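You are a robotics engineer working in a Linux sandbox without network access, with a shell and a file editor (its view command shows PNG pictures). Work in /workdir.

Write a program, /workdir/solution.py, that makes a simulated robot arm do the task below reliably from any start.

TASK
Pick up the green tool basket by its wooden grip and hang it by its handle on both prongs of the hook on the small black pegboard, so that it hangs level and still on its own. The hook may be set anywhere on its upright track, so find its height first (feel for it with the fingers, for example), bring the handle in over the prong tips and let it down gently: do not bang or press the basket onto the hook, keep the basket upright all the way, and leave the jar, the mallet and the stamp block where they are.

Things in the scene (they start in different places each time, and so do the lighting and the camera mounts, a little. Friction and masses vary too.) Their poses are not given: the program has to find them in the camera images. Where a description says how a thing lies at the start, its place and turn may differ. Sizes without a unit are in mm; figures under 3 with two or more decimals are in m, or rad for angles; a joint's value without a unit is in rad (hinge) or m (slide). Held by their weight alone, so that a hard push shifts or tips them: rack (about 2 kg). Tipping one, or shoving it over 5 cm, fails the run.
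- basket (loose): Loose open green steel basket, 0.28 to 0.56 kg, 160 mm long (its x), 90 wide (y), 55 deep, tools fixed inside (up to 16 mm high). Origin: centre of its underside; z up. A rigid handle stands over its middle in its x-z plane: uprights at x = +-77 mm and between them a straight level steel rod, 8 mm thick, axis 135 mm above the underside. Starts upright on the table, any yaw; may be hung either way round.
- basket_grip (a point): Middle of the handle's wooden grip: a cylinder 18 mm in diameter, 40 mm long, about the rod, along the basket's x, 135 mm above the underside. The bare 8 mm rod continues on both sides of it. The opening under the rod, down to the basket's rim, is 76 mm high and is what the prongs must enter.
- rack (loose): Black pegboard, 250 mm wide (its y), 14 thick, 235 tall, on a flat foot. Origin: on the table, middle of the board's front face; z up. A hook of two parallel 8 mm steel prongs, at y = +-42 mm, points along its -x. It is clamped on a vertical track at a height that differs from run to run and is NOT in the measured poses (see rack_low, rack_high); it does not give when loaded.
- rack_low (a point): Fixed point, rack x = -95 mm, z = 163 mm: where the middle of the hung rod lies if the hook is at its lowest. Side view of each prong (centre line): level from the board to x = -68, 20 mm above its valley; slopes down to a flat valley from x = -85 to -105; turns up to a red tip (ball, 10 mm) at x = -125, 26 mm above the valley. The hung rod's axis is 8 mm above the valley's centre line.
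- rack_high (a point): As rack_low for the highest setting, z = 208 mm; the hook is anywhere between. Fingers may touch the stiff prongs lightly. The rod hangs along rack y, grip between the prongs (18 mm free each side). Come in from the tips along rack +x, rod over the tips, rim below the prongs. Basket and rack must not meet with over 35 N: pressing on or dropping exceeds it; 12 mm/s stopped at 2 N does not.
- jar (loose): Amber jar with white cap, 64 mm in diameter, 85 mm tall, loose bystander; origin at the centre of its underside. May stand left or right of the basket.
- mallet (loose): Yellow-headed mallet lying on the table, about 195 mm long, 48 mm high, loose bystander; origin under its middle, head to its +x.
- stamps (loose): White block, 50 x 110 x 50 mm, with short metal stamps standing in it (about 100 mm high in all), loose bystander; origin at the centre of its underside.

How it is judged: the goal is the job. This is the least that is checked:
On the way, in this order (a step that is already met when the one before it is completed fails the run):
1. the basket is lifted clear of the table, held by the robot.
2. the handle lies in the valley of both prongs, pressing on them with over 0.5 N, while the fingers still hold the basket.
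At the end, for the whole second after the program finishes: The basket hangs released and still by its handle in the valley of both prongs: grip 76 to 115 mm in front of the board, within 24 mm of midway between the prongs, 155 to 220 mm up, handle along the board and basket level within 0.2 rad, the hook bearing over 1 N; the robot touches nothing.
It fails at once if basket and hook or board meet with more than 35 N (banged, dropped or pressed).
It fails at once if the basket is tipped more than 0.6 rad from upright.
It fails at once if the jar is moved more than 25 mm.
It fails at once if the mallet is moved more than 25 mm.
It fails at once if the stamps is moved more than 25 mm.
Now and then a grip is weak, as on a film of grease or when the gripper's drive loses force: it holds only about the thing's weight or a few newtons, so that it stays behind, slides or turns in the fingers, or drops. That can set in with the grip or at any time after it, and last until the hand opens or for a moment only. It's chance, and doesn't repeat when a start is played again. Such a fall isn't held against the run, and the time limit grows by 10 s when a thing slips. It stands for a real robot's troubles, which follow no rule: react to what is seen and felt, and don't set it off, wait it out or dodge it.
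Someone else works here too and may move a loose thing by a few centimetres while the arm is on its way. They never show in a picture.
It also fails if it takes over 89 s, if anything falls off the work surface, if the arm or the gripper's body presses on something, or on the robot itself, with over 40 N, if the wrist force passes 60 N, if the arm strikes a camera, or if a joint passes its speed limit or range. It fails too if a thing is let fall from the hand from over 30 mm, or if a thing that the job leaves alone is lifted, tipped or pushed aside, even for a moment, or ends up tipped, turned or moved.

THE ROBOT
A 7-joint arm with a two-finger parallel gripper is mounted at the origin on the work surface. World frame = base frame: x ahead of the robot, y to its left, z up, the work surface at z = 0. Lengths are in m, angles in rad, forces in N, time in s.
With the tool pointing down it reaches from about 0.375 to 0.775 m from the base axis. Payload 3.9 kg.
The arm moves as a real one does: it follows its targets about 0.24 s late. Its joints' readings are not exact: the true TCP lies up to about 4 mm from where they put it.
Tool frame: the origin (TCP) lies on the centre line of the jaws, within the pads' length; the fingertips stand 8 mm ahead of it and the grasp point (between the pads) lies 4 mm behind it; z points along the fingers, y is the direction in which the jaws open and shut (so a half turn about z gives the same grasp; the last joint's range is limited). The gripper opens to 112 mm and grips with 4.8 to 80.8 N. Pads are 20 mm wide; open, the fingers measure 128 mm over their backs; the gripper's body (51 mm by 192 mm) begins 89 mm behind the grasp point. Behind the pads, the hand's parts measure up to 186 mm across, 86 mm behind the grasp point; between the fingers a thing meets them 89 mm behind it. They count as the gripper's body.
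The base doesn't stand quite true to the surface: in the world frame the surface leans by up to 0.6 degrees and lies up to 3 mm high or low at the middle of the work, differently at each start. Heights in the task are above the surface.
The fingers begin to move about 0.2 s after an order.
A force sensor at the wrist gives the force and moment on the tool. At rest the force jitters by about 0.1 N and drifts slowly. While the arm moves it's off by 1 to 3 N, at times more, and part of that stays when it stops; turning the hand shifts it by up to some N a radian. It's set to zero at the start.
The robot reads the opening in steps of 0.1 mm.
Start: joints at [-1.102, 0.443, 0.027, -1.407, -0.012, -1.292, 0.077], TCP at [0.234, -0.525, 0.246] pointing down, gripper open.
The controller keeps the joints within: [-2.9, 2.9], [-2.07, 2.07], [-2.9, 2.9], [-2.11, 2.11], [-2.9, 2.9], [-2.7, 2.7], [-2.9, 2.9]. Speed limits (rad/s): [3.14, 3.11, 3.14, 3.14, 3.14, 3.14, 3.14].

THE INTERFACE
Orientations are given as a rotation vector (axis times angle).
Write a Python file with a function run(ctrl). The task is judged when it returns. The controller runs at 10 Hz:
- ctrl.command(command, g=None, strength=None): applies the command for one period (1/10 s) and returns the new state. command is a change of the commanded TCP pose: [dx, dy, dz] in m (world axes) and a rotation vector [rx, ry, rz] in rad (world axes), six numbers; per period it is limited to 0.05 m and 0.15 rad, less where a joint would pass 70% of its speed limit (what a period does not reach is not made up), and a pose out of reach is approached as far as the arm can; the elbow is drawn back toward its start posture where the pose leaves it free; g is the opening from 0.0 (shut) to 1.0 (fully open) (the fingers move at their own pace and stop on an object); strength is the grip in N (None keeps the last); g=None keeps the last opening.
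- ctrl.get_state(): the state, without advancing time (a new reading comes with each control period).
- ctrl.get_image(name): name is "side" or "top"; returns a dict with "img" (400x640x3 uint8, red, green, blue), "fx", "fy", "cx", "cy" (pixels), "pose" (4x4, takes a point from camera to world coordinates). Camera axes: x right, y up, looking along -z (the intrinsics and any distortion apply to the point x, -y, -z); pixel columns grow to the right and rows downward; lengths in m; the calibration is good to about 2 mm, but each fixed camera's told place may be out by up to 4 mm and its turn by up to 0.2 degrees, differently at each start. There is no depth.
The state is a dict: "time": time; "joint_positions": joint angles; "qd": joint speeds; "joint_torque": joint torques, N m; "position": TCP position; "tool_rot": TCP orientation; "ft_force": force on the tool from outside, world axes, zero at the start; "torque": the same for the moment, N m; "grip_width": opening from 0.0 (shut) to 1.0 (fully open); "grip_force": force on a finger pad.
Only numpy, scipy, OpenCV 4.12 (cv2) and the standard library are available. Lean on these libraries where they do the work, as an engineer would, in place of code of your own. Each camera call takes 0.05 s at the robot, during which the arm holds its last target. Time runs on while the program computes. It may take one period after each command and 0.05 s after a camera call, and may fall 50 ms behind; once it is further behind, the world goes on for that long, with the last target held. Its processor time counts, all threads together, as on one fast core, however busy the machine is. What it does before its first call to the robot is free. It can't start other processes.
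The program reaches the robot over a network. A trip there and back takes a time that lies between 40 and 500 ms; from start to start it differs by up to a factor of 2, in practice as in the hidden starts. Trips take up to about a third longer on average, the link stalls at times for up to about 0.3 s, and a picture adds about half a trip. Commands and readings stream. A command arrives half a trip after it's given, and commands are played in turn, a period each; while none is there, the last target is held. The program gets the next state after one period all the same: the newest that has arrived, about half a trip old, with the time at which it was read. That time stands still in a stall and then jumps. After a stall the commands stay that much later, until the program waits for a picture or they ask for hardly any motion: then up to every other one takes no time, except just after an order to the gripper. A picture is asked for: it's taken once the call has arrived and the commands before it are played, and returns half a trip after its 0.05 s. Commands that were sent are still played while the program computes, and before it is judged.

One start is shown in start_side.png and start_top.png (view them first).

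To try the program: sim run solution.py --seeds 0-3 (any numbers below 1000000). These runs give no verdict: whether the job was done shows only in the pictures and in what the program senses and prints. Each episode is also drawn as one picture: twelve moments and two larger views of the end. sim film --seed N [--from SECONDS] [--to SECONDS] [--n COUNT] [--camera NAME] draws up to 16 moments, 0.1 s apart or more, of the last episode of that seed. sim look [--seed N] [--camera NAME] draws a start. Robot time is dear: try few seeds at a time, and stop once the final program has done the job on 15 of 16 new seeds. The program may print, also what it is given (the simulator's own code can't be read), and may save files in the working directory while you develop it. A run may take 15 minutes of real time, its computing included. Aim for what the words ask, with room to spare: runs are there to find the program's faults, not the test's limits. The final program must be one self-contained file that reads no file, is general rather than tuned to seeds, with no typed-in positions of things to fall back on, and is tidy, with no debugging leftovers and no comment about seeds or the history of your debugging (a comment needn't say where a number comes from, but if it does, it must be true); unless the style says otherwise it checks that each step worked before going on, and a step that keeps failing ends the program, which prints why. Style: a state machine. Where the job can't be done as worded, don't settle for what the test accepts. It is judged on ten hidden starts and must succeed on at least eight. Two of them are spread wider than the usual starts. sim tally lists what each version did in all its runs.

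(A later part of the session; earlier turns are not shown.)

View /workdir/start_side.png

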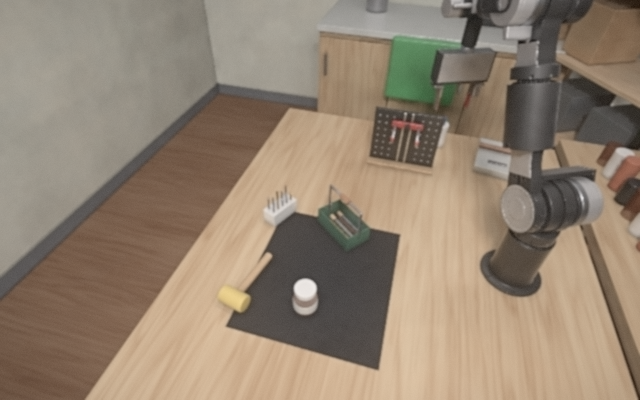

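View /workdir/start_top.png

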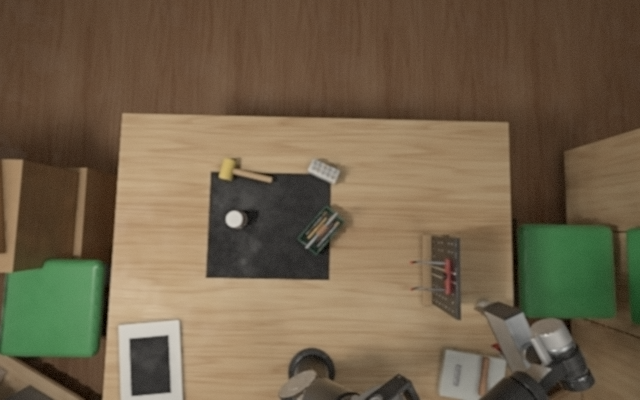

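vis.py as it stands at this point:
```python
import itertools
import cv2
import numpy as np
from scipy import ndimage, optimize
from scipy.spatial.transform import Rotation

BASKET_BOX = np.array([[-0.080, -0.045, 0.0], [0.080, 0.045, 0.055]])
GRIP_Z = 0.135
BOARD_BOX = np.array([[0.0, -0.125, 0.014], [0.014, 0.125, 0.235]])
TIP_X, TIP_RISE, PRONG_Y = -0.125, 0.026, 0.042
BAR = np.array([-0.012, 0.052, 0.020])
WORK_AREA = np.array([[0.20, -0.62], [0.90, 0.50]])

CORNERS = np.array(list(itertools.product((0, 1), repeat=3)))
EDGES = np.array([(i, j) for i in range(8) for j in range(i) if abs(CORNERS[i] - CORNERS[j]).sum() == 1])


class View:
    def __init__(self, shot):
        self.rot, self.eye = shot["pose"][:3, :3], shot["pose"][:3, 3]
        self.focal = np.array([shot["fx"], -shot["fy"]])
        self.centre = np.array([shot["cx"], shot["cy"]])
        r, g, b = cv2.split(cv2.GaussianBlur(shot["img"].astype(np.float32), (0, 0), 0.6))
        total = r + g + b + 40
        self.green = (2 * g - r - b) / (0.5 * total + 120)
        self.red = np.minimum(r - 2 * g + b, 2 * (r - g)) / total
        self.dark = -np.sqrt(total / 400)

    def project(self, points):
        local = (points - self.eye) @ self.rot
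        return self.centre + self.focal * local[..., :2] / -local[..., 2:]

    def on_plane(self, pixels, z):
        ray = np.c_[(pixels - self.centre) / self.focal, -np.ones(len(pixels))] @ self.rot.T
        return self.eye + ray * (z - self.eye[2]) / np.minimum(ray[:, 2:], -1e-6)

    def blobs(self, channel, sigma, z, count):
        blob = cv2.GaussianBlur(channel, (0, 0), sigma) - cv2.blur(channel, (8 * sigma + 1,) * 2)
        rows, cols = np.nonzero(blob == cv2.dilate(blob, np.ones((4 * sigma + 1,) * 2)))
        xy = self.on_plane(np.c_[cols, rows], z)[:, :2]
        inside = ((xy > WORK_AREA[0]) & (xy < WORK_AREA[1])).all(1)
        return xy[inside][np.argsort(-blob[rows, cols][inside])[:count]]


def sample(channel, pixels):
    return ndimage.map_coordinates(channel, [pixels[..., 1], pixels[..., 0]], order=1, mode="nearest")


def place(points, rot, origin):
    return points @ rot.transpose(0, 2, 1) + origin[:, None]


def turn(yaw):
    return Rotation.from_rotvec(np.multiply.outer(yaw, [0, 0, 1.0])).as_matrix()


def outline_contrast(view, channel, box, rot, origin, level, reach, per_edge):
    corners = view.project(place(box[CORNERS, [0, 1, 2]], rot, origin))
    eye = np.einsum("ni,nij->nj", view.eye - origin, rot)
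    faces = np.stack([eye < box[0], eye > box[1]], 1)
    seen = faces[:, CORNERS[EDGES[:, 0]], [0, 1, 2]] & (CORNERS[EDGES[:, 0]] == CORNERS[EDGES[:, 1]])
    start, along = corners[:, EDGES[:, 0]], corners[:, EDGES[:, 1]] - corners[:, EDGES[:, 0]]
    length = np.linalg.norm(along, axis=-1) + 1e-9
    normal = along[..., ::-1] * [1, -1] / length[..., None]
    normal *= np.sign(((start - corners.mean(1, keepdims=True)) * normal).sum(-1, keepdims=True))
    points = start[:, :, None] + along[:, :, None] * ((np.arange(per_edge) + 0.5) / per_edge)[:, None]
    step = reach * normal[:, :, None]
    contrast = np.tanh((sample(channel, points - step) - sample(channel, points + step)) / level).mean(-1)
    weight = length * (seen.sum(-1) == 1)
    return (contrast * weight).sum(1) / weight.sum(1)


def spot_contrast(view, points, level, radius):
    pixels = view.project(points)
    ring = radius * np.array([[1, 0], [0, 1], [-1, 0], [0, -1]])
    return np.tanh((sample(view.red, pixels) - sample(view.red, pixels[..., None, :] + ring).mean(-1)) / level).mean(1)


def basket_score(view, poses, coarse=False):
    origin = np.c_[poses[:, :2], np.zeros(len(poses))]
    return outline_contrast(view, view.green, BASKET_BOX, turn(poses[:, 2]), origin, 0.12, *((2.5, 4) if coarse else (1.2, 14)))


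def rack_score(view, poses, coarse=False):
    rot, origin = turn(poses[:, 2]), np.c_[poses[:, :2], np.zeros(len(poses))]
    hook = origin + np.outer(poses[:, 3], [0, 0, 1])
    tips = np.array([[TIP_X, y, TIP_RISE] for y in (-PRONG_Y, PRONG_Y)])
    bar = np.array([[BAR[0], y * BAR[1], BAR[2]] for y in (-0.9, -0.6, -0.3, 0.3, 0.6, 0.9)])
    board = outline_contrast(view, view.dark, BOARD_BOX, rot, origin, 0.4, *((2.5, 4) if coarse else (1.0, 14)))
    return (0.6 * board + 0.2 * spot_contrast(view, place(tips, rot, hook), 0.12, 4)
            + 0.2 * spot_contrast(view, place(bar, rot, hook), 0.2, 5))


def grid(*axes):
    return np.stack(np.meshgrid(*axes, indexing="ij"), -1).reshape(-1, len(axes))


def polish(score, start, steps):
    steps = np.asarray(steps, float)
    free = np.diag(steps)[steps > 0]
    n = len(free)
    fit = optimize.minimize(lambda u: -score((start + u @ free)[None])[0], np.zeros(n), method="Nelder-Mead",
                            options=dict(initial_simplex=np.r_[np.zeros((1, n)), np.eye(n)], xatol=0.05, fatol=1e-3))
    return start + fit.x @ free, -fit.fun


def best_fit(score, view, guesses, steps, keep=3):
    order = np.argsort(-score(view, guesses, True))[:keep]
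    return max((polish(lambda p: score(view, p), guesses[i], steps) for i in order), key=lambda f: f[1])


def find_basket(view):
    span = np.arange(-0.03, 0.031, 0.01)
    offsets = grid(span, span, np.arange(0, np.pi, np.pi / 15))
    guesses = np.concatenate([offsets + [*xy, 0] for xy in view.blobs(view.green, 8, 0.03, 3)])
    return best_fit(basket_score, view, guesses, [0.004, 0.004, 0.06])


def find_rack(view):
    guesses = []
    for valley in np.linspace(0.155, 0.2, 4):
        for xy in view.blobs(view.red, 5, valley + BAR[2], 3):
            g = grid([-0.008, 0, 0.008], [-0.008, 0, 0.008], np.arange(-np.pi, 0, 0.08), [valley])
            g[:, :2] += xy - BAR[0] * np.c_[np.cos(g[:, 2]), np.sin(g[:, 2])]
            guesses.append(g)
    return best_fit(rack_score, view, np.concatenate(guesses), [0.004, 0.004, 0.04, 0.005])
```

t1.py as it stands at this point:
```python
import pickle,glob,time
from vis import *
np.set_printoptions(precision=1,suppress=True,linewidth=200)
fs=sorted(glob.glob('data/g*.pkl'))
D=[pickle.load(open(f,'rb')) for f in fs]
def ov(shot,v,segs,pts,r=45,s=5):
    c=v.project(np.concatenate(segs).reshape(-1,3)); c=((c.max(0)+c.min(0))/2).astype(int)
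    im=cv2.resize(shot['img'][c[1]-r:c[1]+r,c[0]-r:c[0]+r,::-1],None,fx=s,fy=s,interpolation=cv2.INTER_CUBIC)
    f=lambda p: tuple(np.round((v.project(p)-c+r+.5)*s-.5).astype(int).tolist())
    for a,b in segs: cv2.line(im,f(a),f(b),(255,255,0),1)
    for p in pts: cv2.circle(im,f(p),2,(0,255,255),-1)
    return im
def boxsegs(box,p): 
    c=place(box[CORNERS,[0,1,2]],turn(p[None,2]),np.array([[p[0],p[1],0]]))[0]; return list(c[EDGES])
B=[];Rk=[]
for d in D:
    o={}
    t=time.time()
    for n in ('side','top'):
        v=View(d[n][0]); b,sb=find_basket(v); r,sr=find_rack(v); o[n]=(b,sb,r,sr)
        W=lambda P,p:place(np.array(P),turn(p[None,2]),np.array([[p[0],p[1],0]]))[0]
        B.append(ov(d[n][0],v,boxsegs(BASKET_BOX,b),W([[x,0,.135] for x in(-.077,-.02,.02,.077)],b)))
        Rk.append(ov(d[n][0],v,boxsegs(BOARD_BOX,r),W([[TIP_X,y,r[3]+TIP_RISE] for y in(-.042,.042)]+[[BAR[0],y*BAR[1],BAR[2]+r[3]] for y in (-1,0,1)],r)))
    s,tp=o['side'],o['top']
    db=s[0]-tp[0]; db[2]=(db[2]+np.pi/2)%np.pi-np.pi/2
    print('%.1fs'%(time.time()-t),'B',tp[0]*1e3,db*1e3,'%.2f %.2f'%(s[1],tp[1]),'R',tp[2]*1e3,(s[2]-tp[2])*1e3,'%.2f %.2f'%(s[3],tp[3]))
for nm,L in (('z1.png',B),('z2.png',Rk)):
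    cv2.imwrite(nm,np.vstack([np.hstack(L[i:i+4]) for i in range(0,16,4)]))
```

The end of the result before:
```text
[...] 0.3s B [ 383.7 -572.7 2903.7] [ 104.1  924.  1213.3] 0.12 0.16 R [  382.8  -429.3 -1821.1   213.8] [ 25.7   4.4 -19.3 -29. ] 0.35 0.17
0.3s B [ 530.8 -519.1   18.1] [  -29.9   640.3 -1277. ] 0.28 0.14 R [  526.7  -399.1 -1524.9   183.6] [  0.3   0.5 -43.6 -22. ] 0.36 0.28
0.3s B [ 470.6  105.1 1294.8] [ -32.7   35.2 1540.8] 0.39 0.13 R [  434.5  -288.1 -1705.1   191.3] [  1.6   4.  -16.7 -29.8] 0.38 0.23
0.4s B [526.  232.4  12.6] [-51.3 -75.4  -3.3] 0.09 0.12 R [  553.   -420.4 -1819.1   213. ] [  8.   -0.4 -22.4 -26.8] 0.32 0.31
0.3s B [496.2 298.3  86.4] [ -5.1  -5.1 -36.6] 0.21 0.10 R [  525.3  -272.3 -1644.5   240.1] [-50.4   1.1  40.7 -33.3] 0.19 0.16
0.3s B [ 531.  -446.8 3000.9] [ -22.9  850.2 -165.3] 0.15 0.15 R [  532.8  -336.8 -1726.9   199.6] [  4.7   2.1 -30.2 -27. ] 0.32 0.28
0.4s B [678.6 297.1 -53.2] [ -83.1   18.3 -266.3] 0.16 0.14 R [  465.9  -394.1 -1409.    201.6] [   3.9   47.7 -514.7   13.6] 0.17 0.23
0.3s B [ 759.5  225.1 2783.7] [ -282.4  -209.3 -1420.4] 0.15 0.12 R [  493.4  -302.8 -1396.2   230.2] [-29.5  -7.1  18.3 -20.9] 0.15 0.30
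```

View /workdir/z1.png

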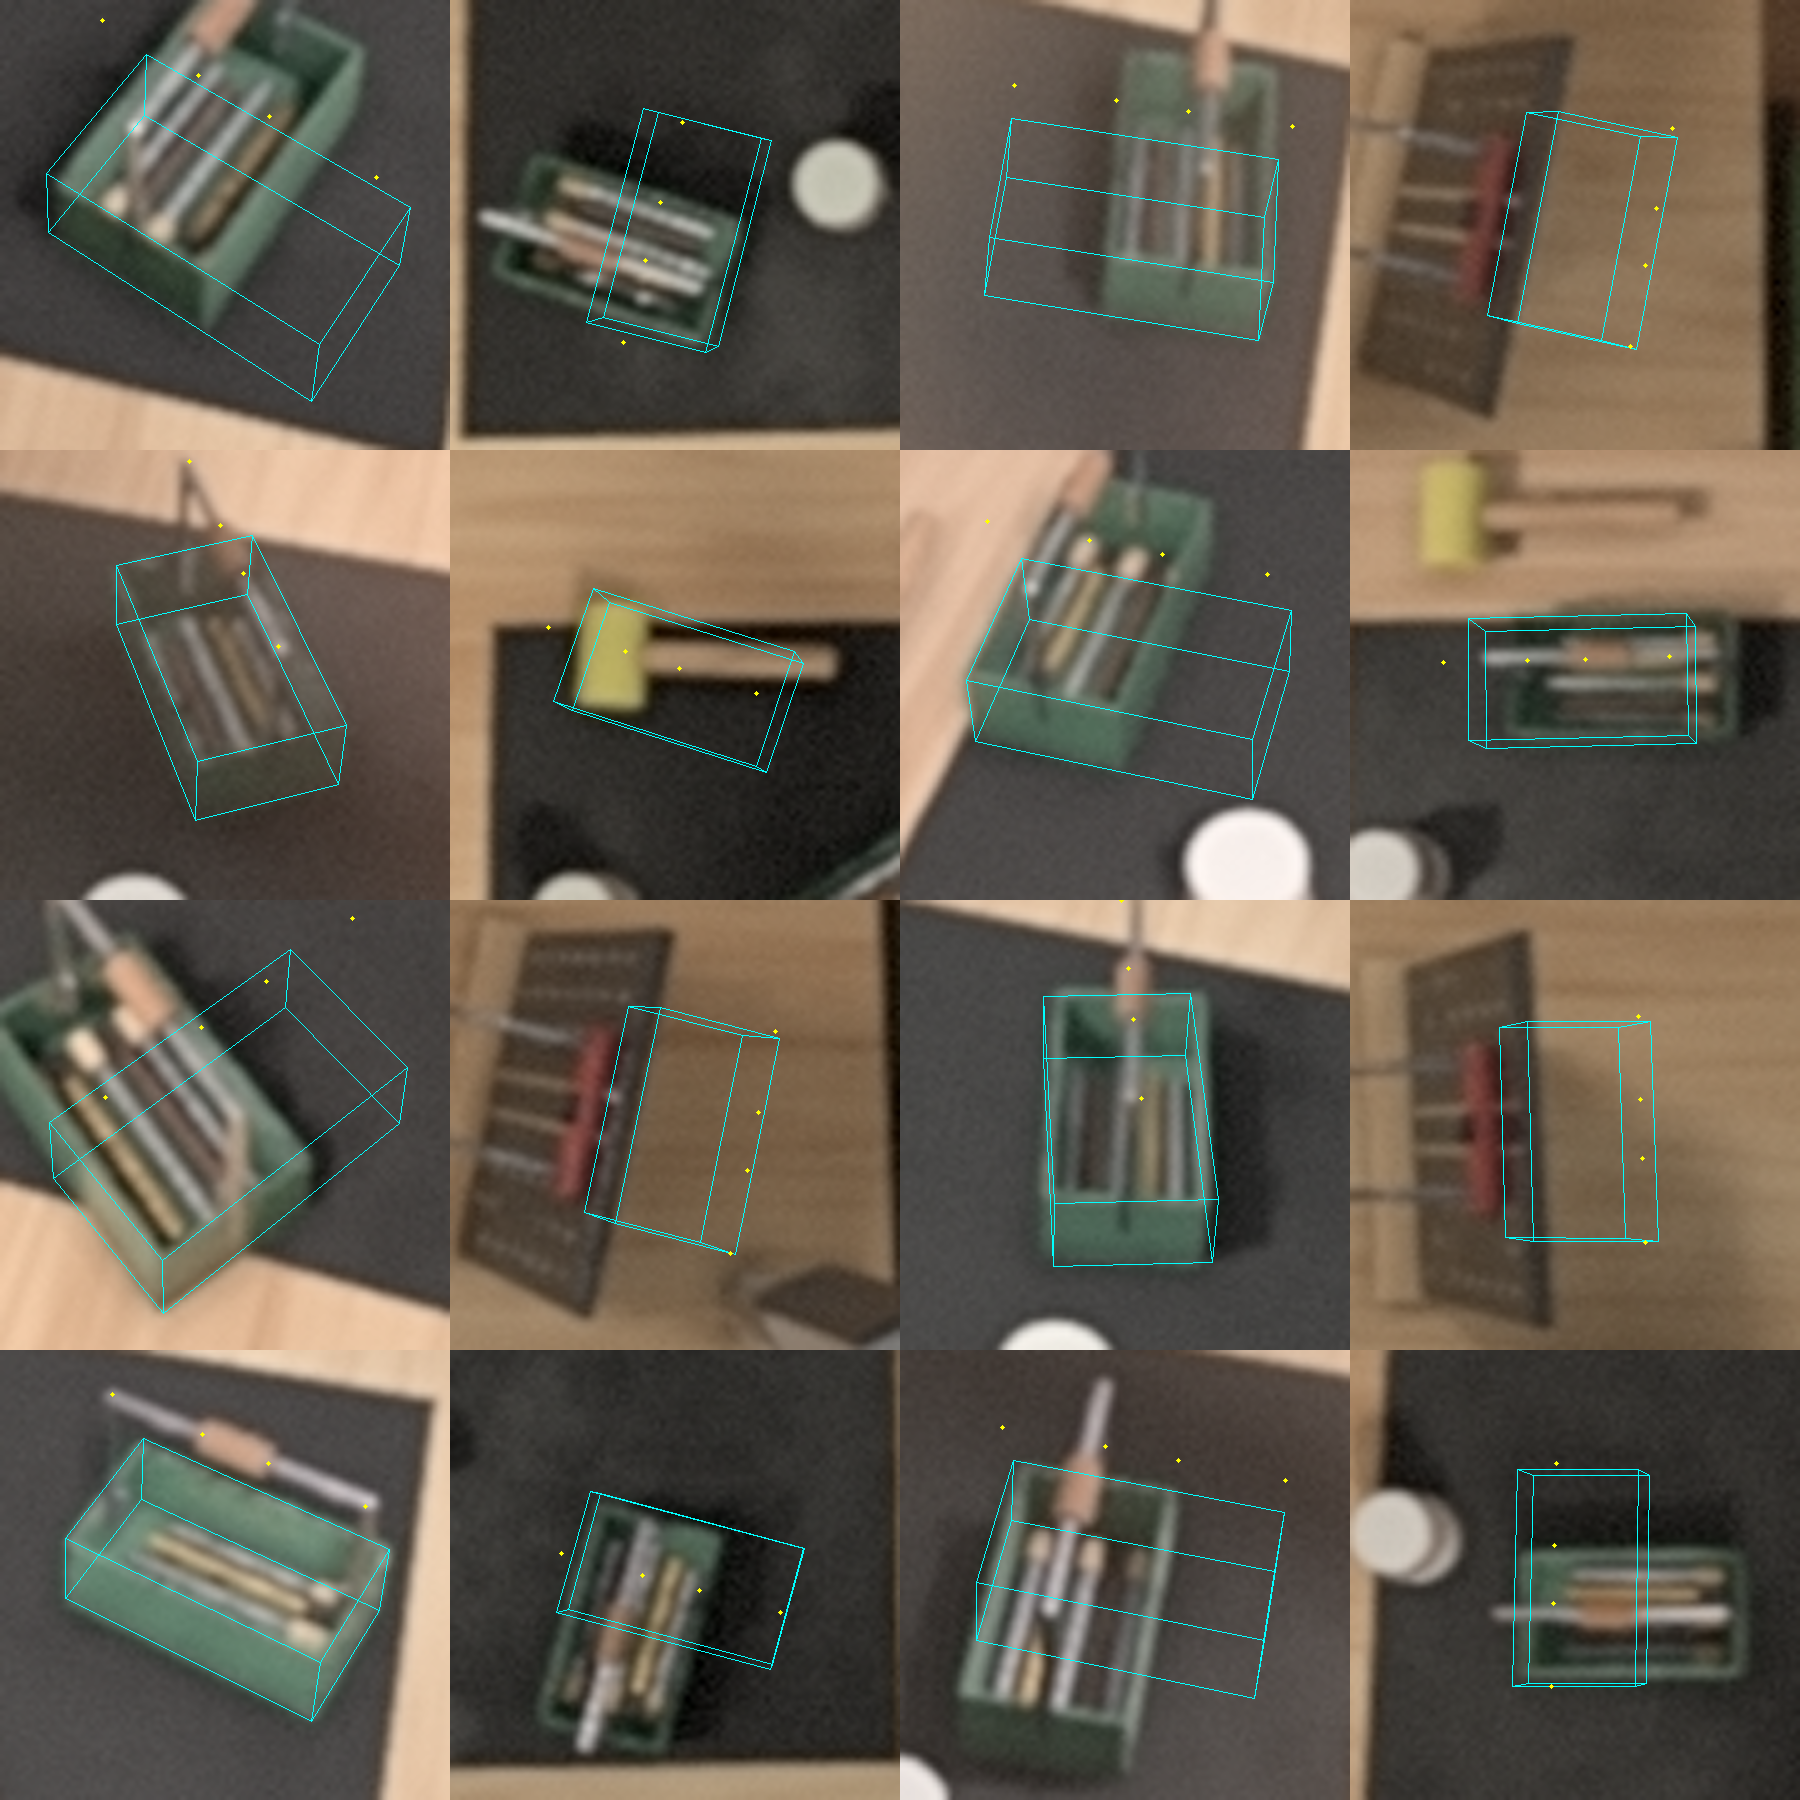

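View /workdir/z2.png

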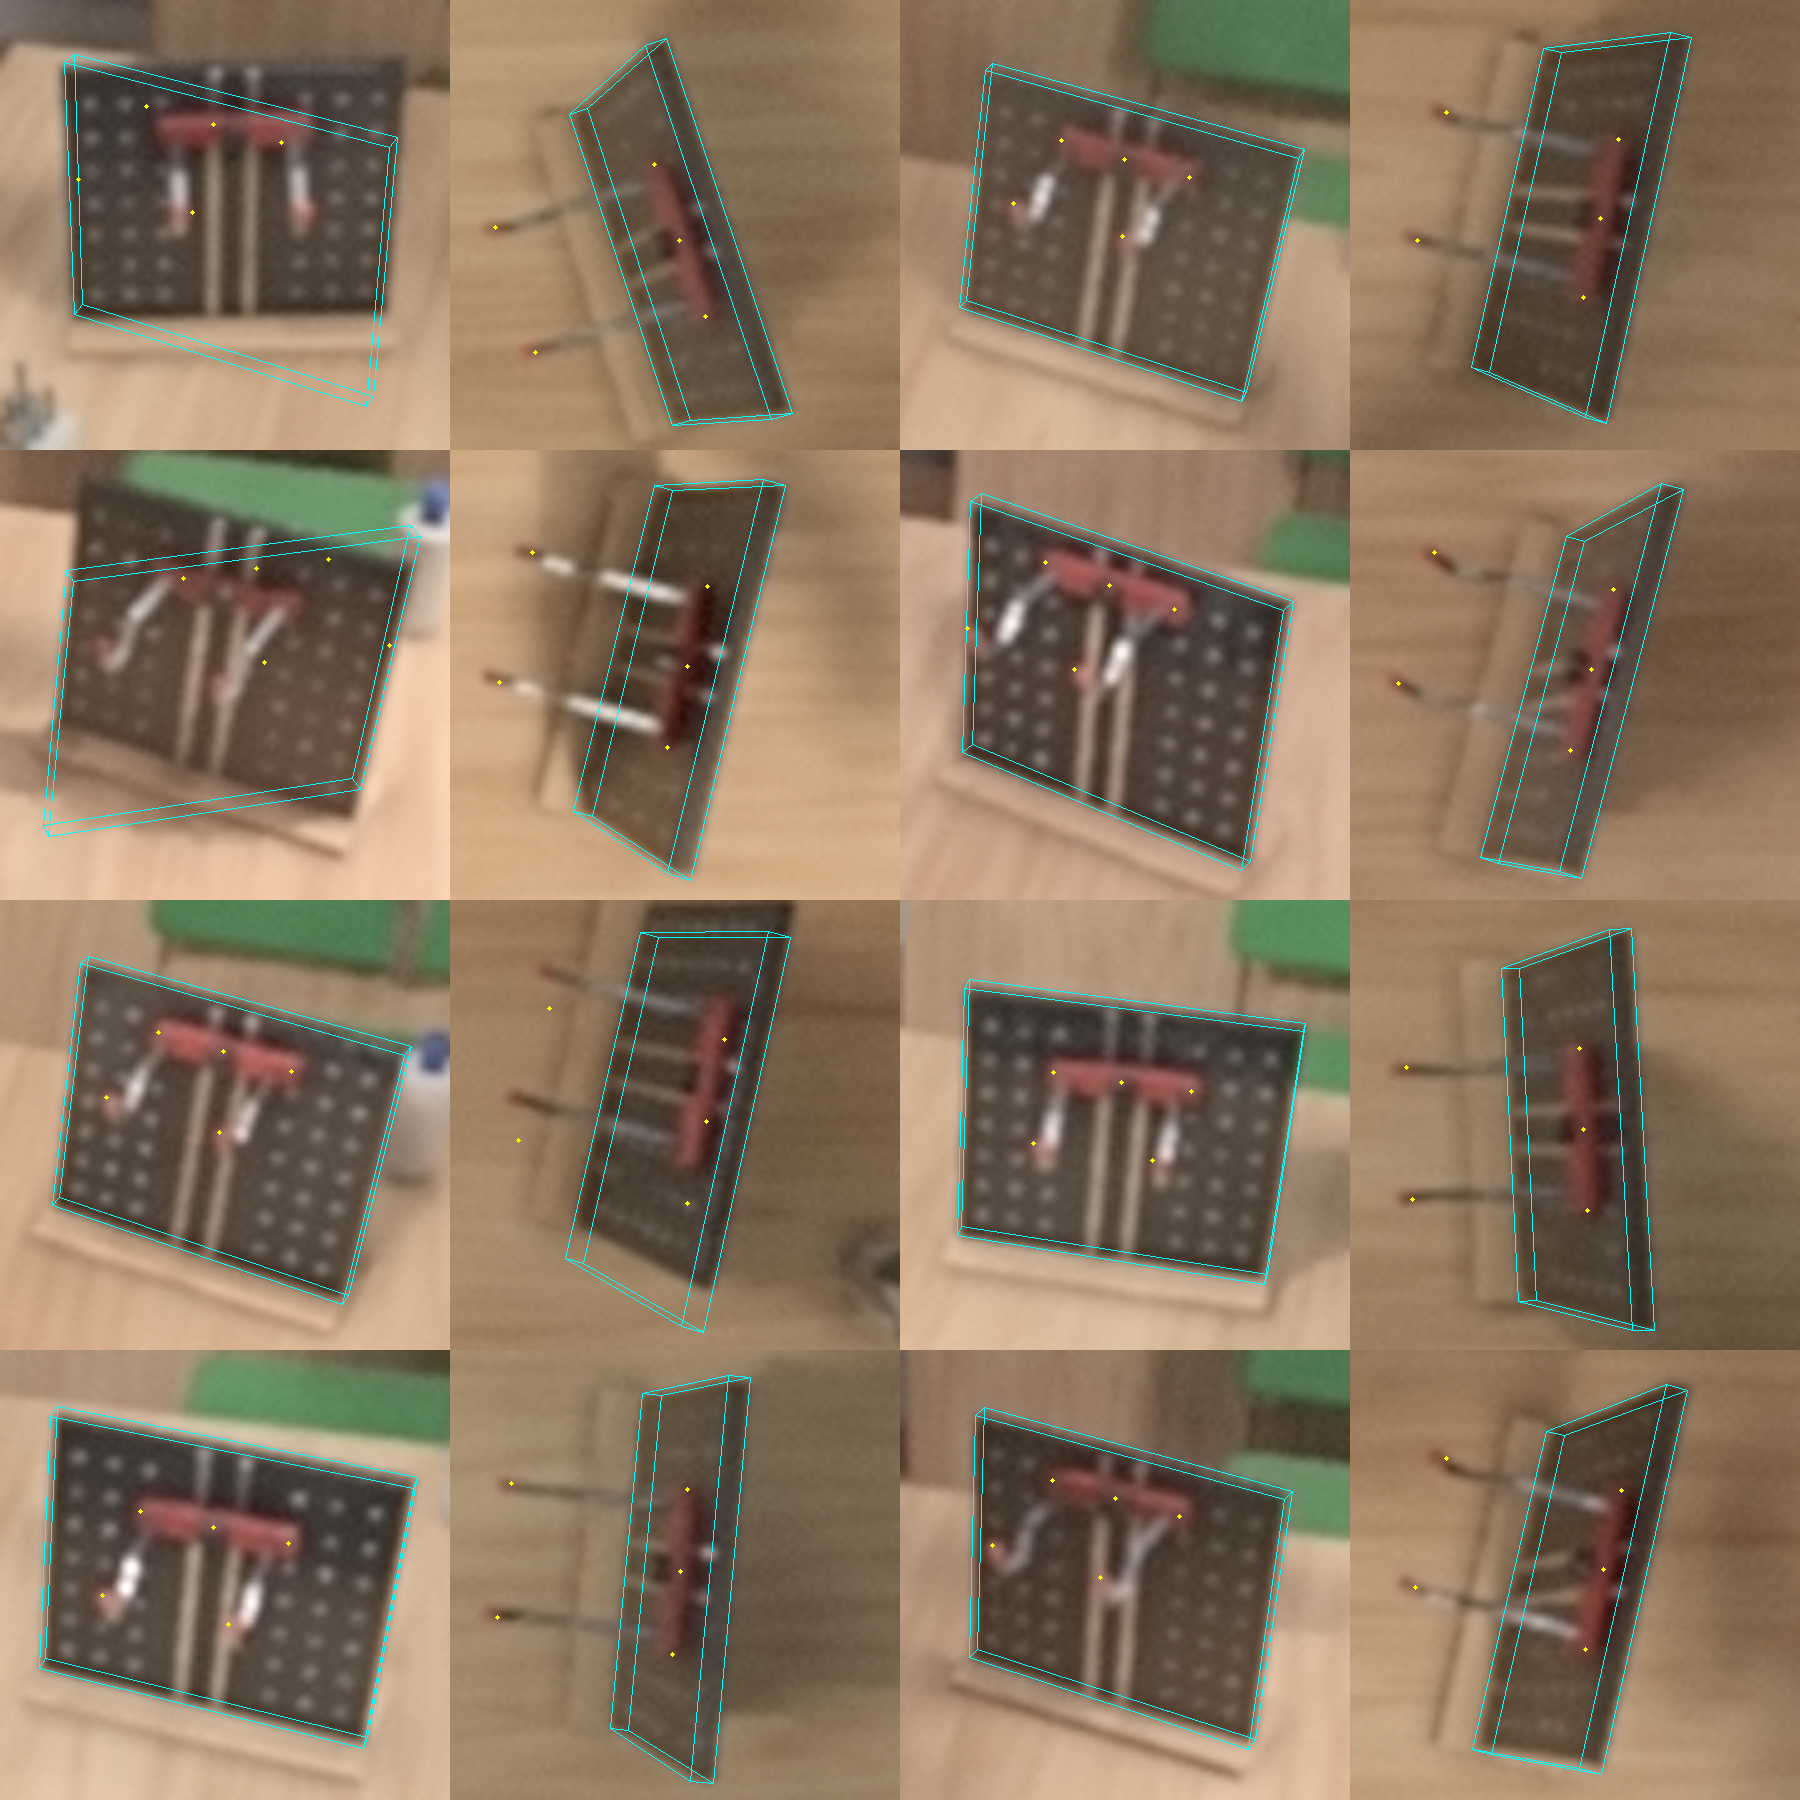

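```bash
cd /workdir; python3 - <<'E'
s=open('vis.py').read()
s=s.replace("span = np.arange(-0.03, 0.031, 0.01)","span = np.arange(-0.06, 0.061, 0.01)").replace("view.blobs(view.green, 8, 0.03, 3)","view.blobs(view.green, 12, 0.03, 3)")
s=s.replace("grid([-0.008, 0, 0.008], [-0.008, 0, 0.008]","grid(np.arange(-0.04,0.041,0.008), [-0.008, 0, 0.008]")
open('vis.py','w').write(s)
s=open('t1.py').read()
s=s.replace("Rk.append(ov(d[n][0]","Rk.append(ov({'img':np.clip(np.dstack([v.red*900+40,-v.dark*150,-v.dark*150]),0,255).astype(np.uint8)}")
open('t1.py','w').write(s)
E
python3 t1.py
```

View /workdir/z1.png

View /workdir/z2.png

```text
0.6s B [ 475.   274.8 1219.7] [ 1.7 -9.1  9.6] 0.28 0.25 R [  631.7  -320.1 -1297.    193.1] [  2.3  -8.1  40.8 -23.6] 0.34 0.27
0.6s B [ 425.4   96.9 1695.6] [-2.5  3.1 27.2] 0.26 0.16 R [  481.6  -456.  -1785.7   200.7] [  1.4   5.8 -12.5 -18.9] 0.27 0.25
0.6s B [ 683.4  241.2 1441.1] [-183.1 -153.6  669.7] 0.14 0.18 R [  389.8  -360.7 -1853.1   197.2] [  7.8   0.4 -30.3 -28.1] 0.30 0.30
0.6s B [ 814.4  375.7 1526.1] [-138.  -195.3   69.2] 0.33 0.12 R [  571.7  -319.9 -1861.6   214.6] [ -3.3   2.  -37.5 -19.1] 0.36 0.24
0.6s B [ 532.8  351.3 2489. ] [-2.2  3.   6.7] 0.25 0.21 R [  406.5  -435.  -1811.4   204.6] [  2.2  10.1 -30.  -19.9] 0.35 0.29
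0.6s B [ 501.   112.7 1725.4] [-6.   6.6 52.5] 0.29 0.15 R [  526.7  -399.1 -1524.7   183.6] [  0.3   0.4 -42.6 -22.9] 0.36 0.28
0.6s B [ 440.2  137.2 2859.3] [ -2.3   3.3 -26.3] 0.39 0.19 R [  434.5  -288.2 -1705.3   191.1] [  1.5   4.3 -17.6 -29.5] 0.38 0.23
0.6s B [ 505.7  193.1 1593.4] [ 0.5 -1.8 -9.6] 0.20 0.19 R [  553.   -420.4 -1818.9   213.4] [  8.   -0.4 -24.6 -27.2] 0.32 0.31
0.6s B [455.5 295.   57. ] [ 8.8 -2.9 -1. ] 0.35 0.19 R [  505.6  -271.  -1644.1   231.1] [  0.7  -3.4 -18.9 -27.7] 0.44 0.27
0.6s B [ 503.1  388.4 2819.3] [1.3 0.1 4.6] 0.17 0.20 R [  532.8  -336.8 -1726.9   199.6] [  4.6   2.  -29.9 -27.1] 0.32 0.28
0.6s B [ 565.4  318.7 2818.9] [-6.7  8.2  5.4] 0.33 0.22 R [  465.9  -394.1 -1408.7   201.7] [ -2.6   6.4  37.  -14.7] 0.26 0.23
0.6s B [ 481.7   26.3 1396.5] [ -4.5 -10.4 -33.7] 0.15 0.17 R [  493.4  -302.9 -1396.1   230.2] [ -3.7  -4.6  17.4 -28.9] 0.34 0.30
```

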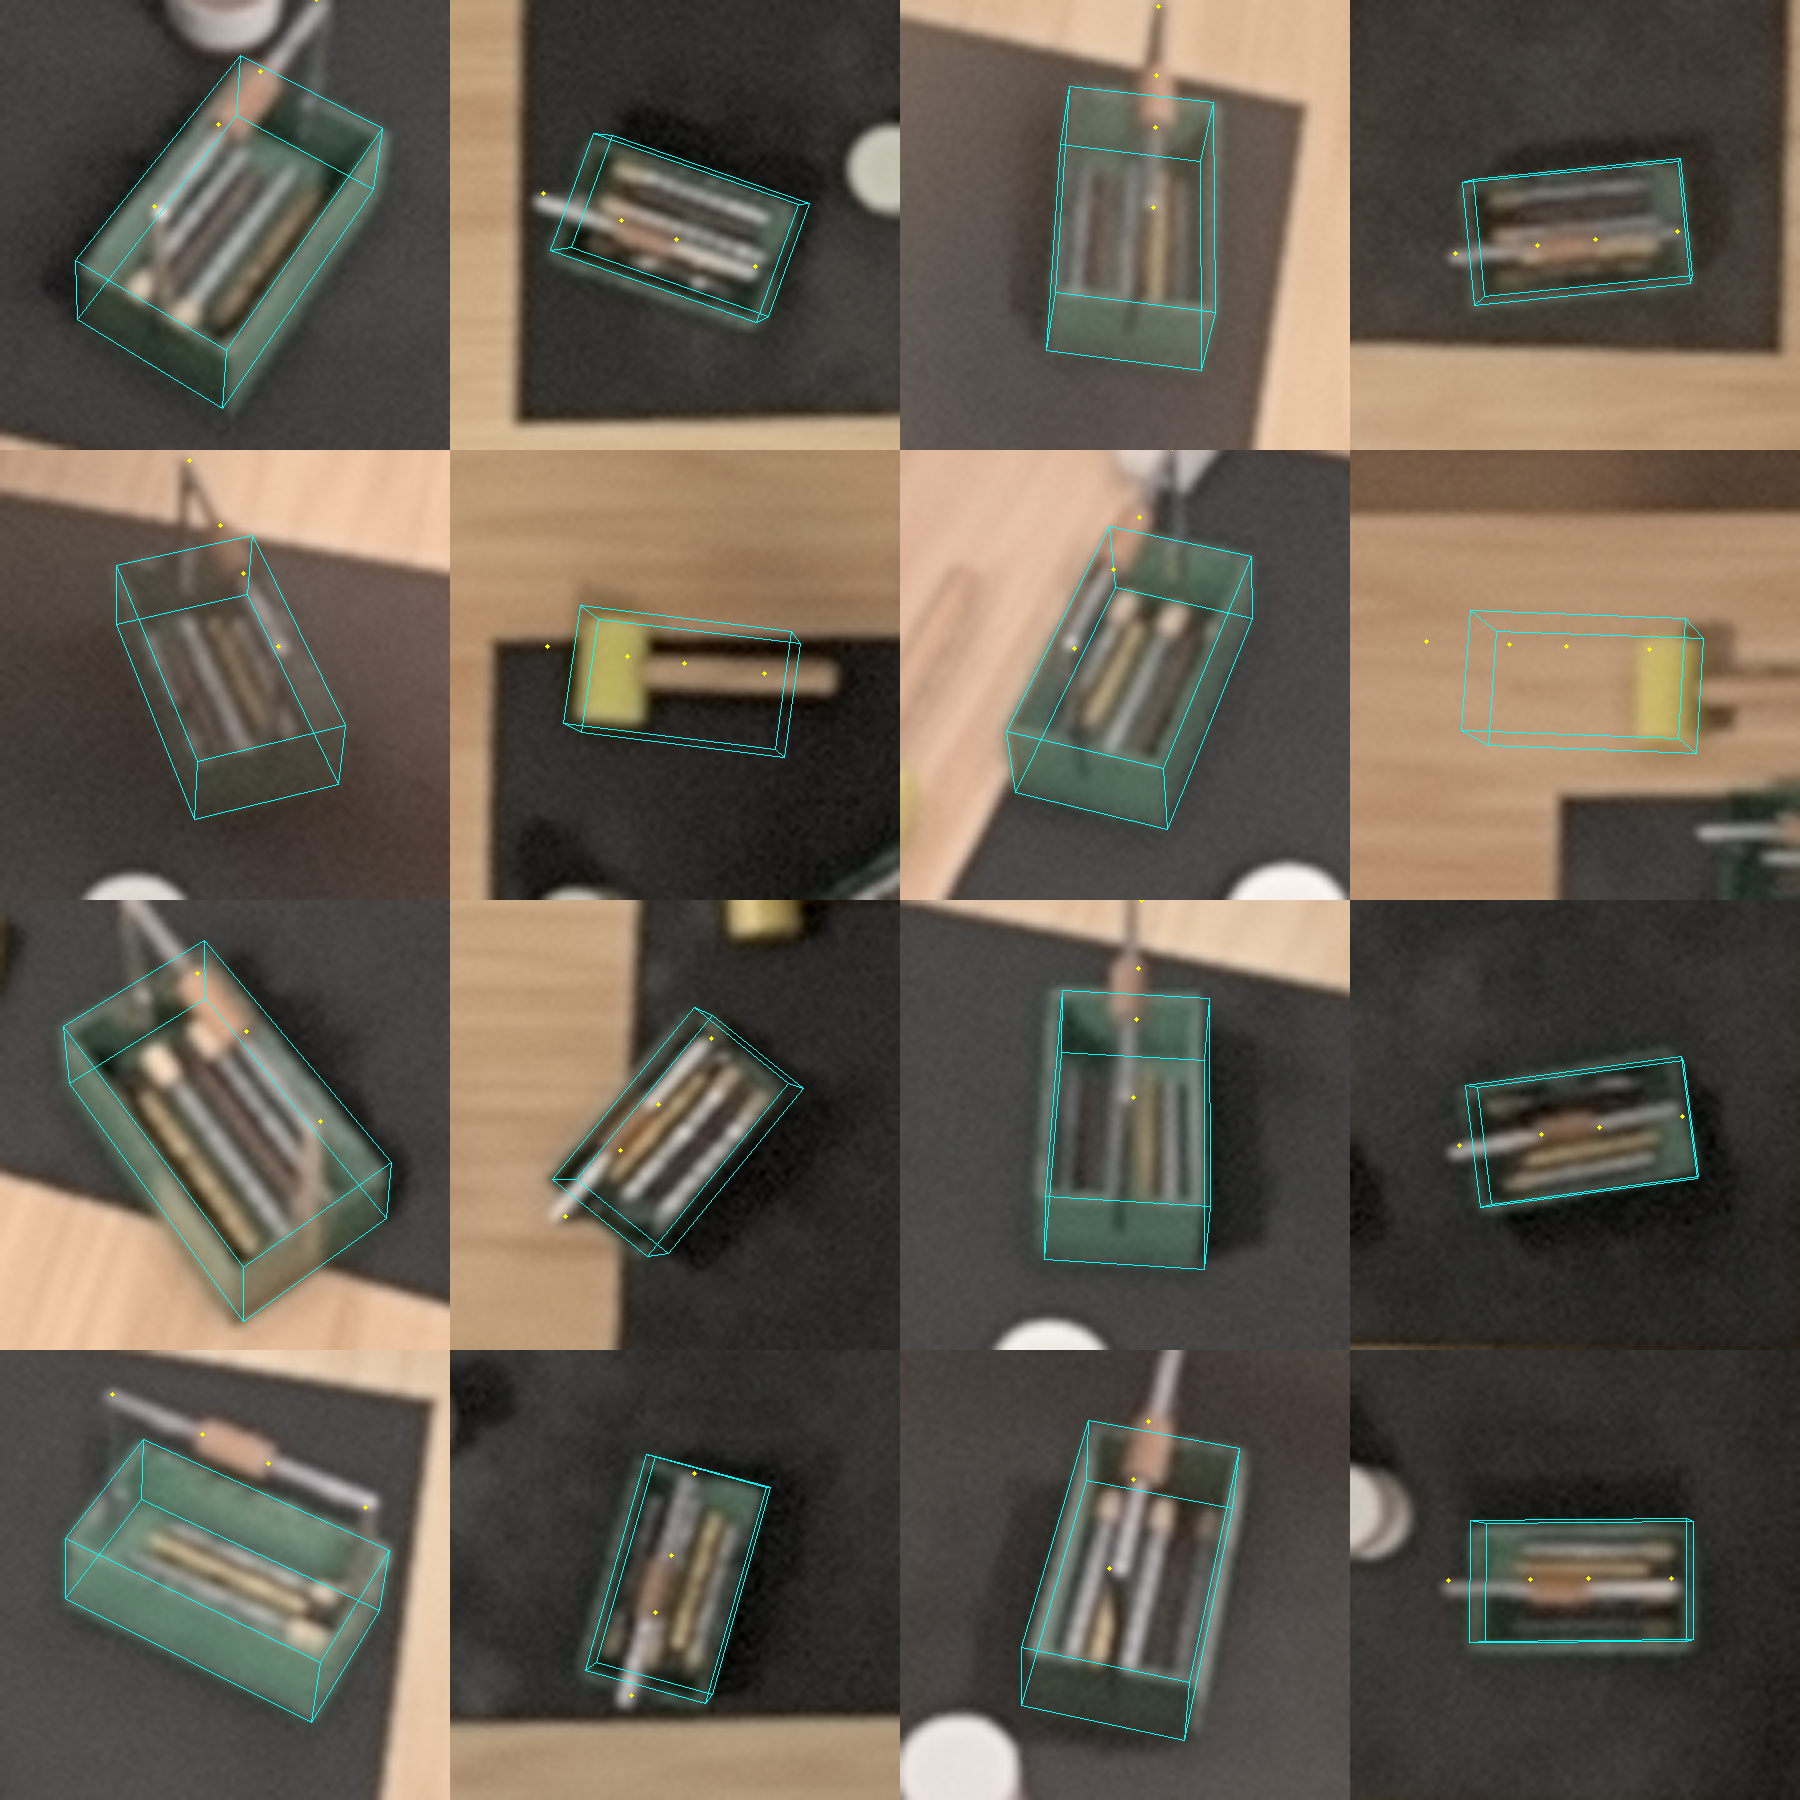

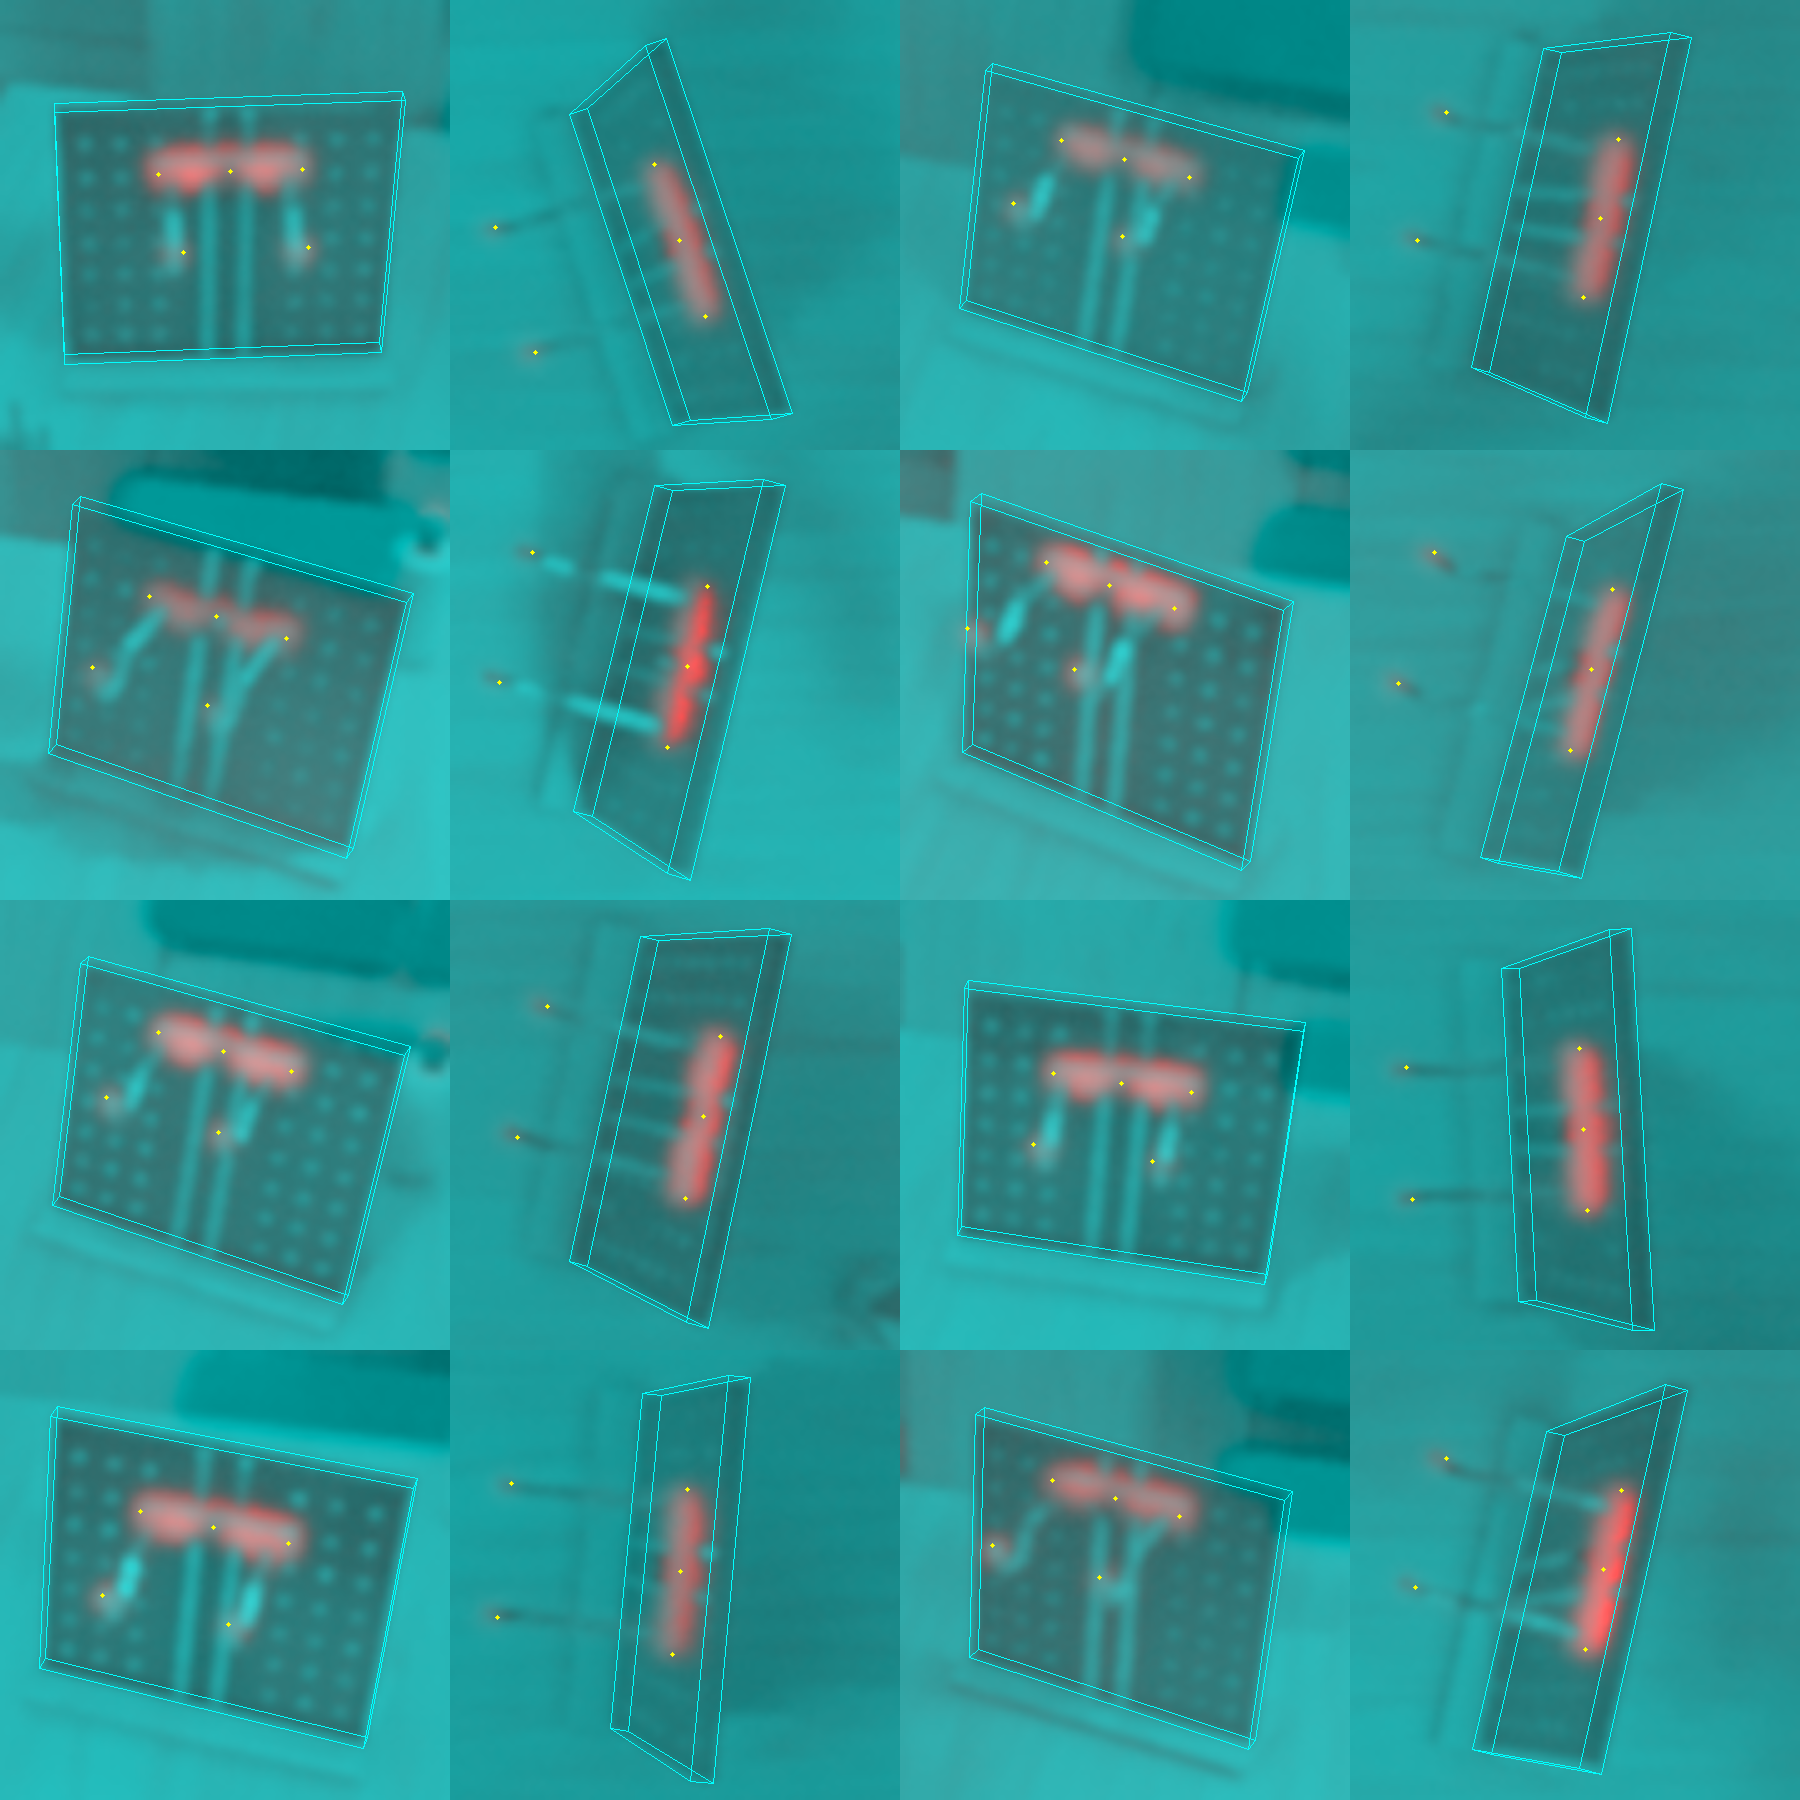

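```bash
cd /workdir; cat > t2.py <<'E'
import pickle,glob,time
from vis import *
np.set_printoptions(precision=2,suppress=True,linewidth=220)
fs=sorted(glob.glob('data/g*.pkl'))
D=[pickle.load(open(f,'rb')) for f in fs]
def prof(d,n,p,a,b,us):
    v=View(d[n][0]); im=np.mean([x['img'] for x in d[n]],0)
    P=lambda q: v.project(place(np.array([q],float),turn(p[None,2]),np.array([[p[0],p[1],0]]))[0])[0]
    print('edge at',P(a),P(b))
    A,B=P(a),P(b); r=int(round((A[1]+B[1])/2))
    for c0 in (A[0],B[0]):
        c=int(round(c0)); 
        if us: 
            print(np.arange(c-6,c+7)); print(im[r-1:r+2,c-6:c+7].mean(0).T.round().astype(int))
d=D[5]; v=View(d['side'][0]); b,_=find_basket(v); prof(d,'side',b,[0,-.045,.055],[0,.045,.055],1)
r,_=find_rack(v); prof(d,'side',r,[0,-.125,.1],[0,.125,.1],1)
d=D[0]; v=View(d['side'][0]); r,_=find_rack(v); prof(d,'side',r,[0,-.125,.1],[0,.125,.1],1)
d=D[8]; v=View(d['top'][0]); b,_=find_basket(v); prof(d,'top',b,[0.03,-.045,.055],[0.03,.045,.055],1)
E
python3 t2.py
```

```text
edge at [323.44 254.04] [354.5  255.81]
[317 318 319 320 321 322 323 324 325 326 327 328 329]
[[ 69  66  64  67  87 102  98  78  73  86  93  81  65]
 [ 69  67  68  73  97 114 110  89  81  91  95  81  64]
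 [ 67  64  64  68  90 105 102  81  75  87  91  78  59]]
[348 349 350 351 352 353 354 355 356 357 358 359 360]
[[ 91  68  88 115 114  84  45  28  29  32  35  40  37]
 [100  80 102 129 127  95  53  33  31  33  35  39  37]
 [ 92  71  91 118 116  86  46  29  28  31  34  39  36]]
edge at [395.27 153.88] [331.52 144.49]
[389 390 391 392 393 394 395 396 397 398 399 400 401]
[[ 85  92  93  87  81  83  97 123 148 156 157 156 157]
 [ 74  82  82  75  69  69  82 105 129 135 135 134 134]
 [ 65  72  72  65  58  56  67  88 109 114 112 111 111]]
[326 327 328 329 330 331 332 333 334 335 336 337 338]
[[205 204 203 202 198 178 132  92  83  86  89  87  86]
 [172 170 169 170 168 151 110  74  68  73  77  76  75]
 [140 139 139 141 141 127  90  58  55  62  67  66  65]]
edge at [367.59 144.66] [301.72 147.07]
[362 363 364 365 366 367 368 369 370 371 372 373 374]
[[106 103  88  80  91 124 156 172 175 173 173 173 175]
 [ 95  92  76  65  73 103 132 145 146 143 143 143 144]
 [ 87  82  65  53  58  84 110 120 119 115 115 114 116]]
[296 297 298 299 300 301 302 303 304 305 306 307 308]
[[157 159 163 165 166 158 135  98  75  74  79  87  86]
 [131 134 138 142 144 138 117  82  62  63  69  77  77]
 [106 109 114 118 122 118  99  68  51  53  61  70  69]]
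edge at [246.33 237.16] [221.58 238.28]
[240 241 242 243 244 245 246 247 248 249 250 251 252]
[[ 85  99 108  99  97 113 115  94  66  52  55  60  61]
 [ 79  91  99  90  89 109 114  95  67  52  54  58  57]
 [ 61  70  77  70  72  96 103  84  57  43  46  50  50]]
[216 217 218 219 220 221 222 223 224 225 226 227 228]
[[ 71  70  69  67  67  71  80  83  79  75  75  92 116]
 [ 63  63  63  62  63  70  81  85  82  77  75  88 110]
 [ 56  55  55  54  54  59  69  73  70  64  63  78 100]]
```

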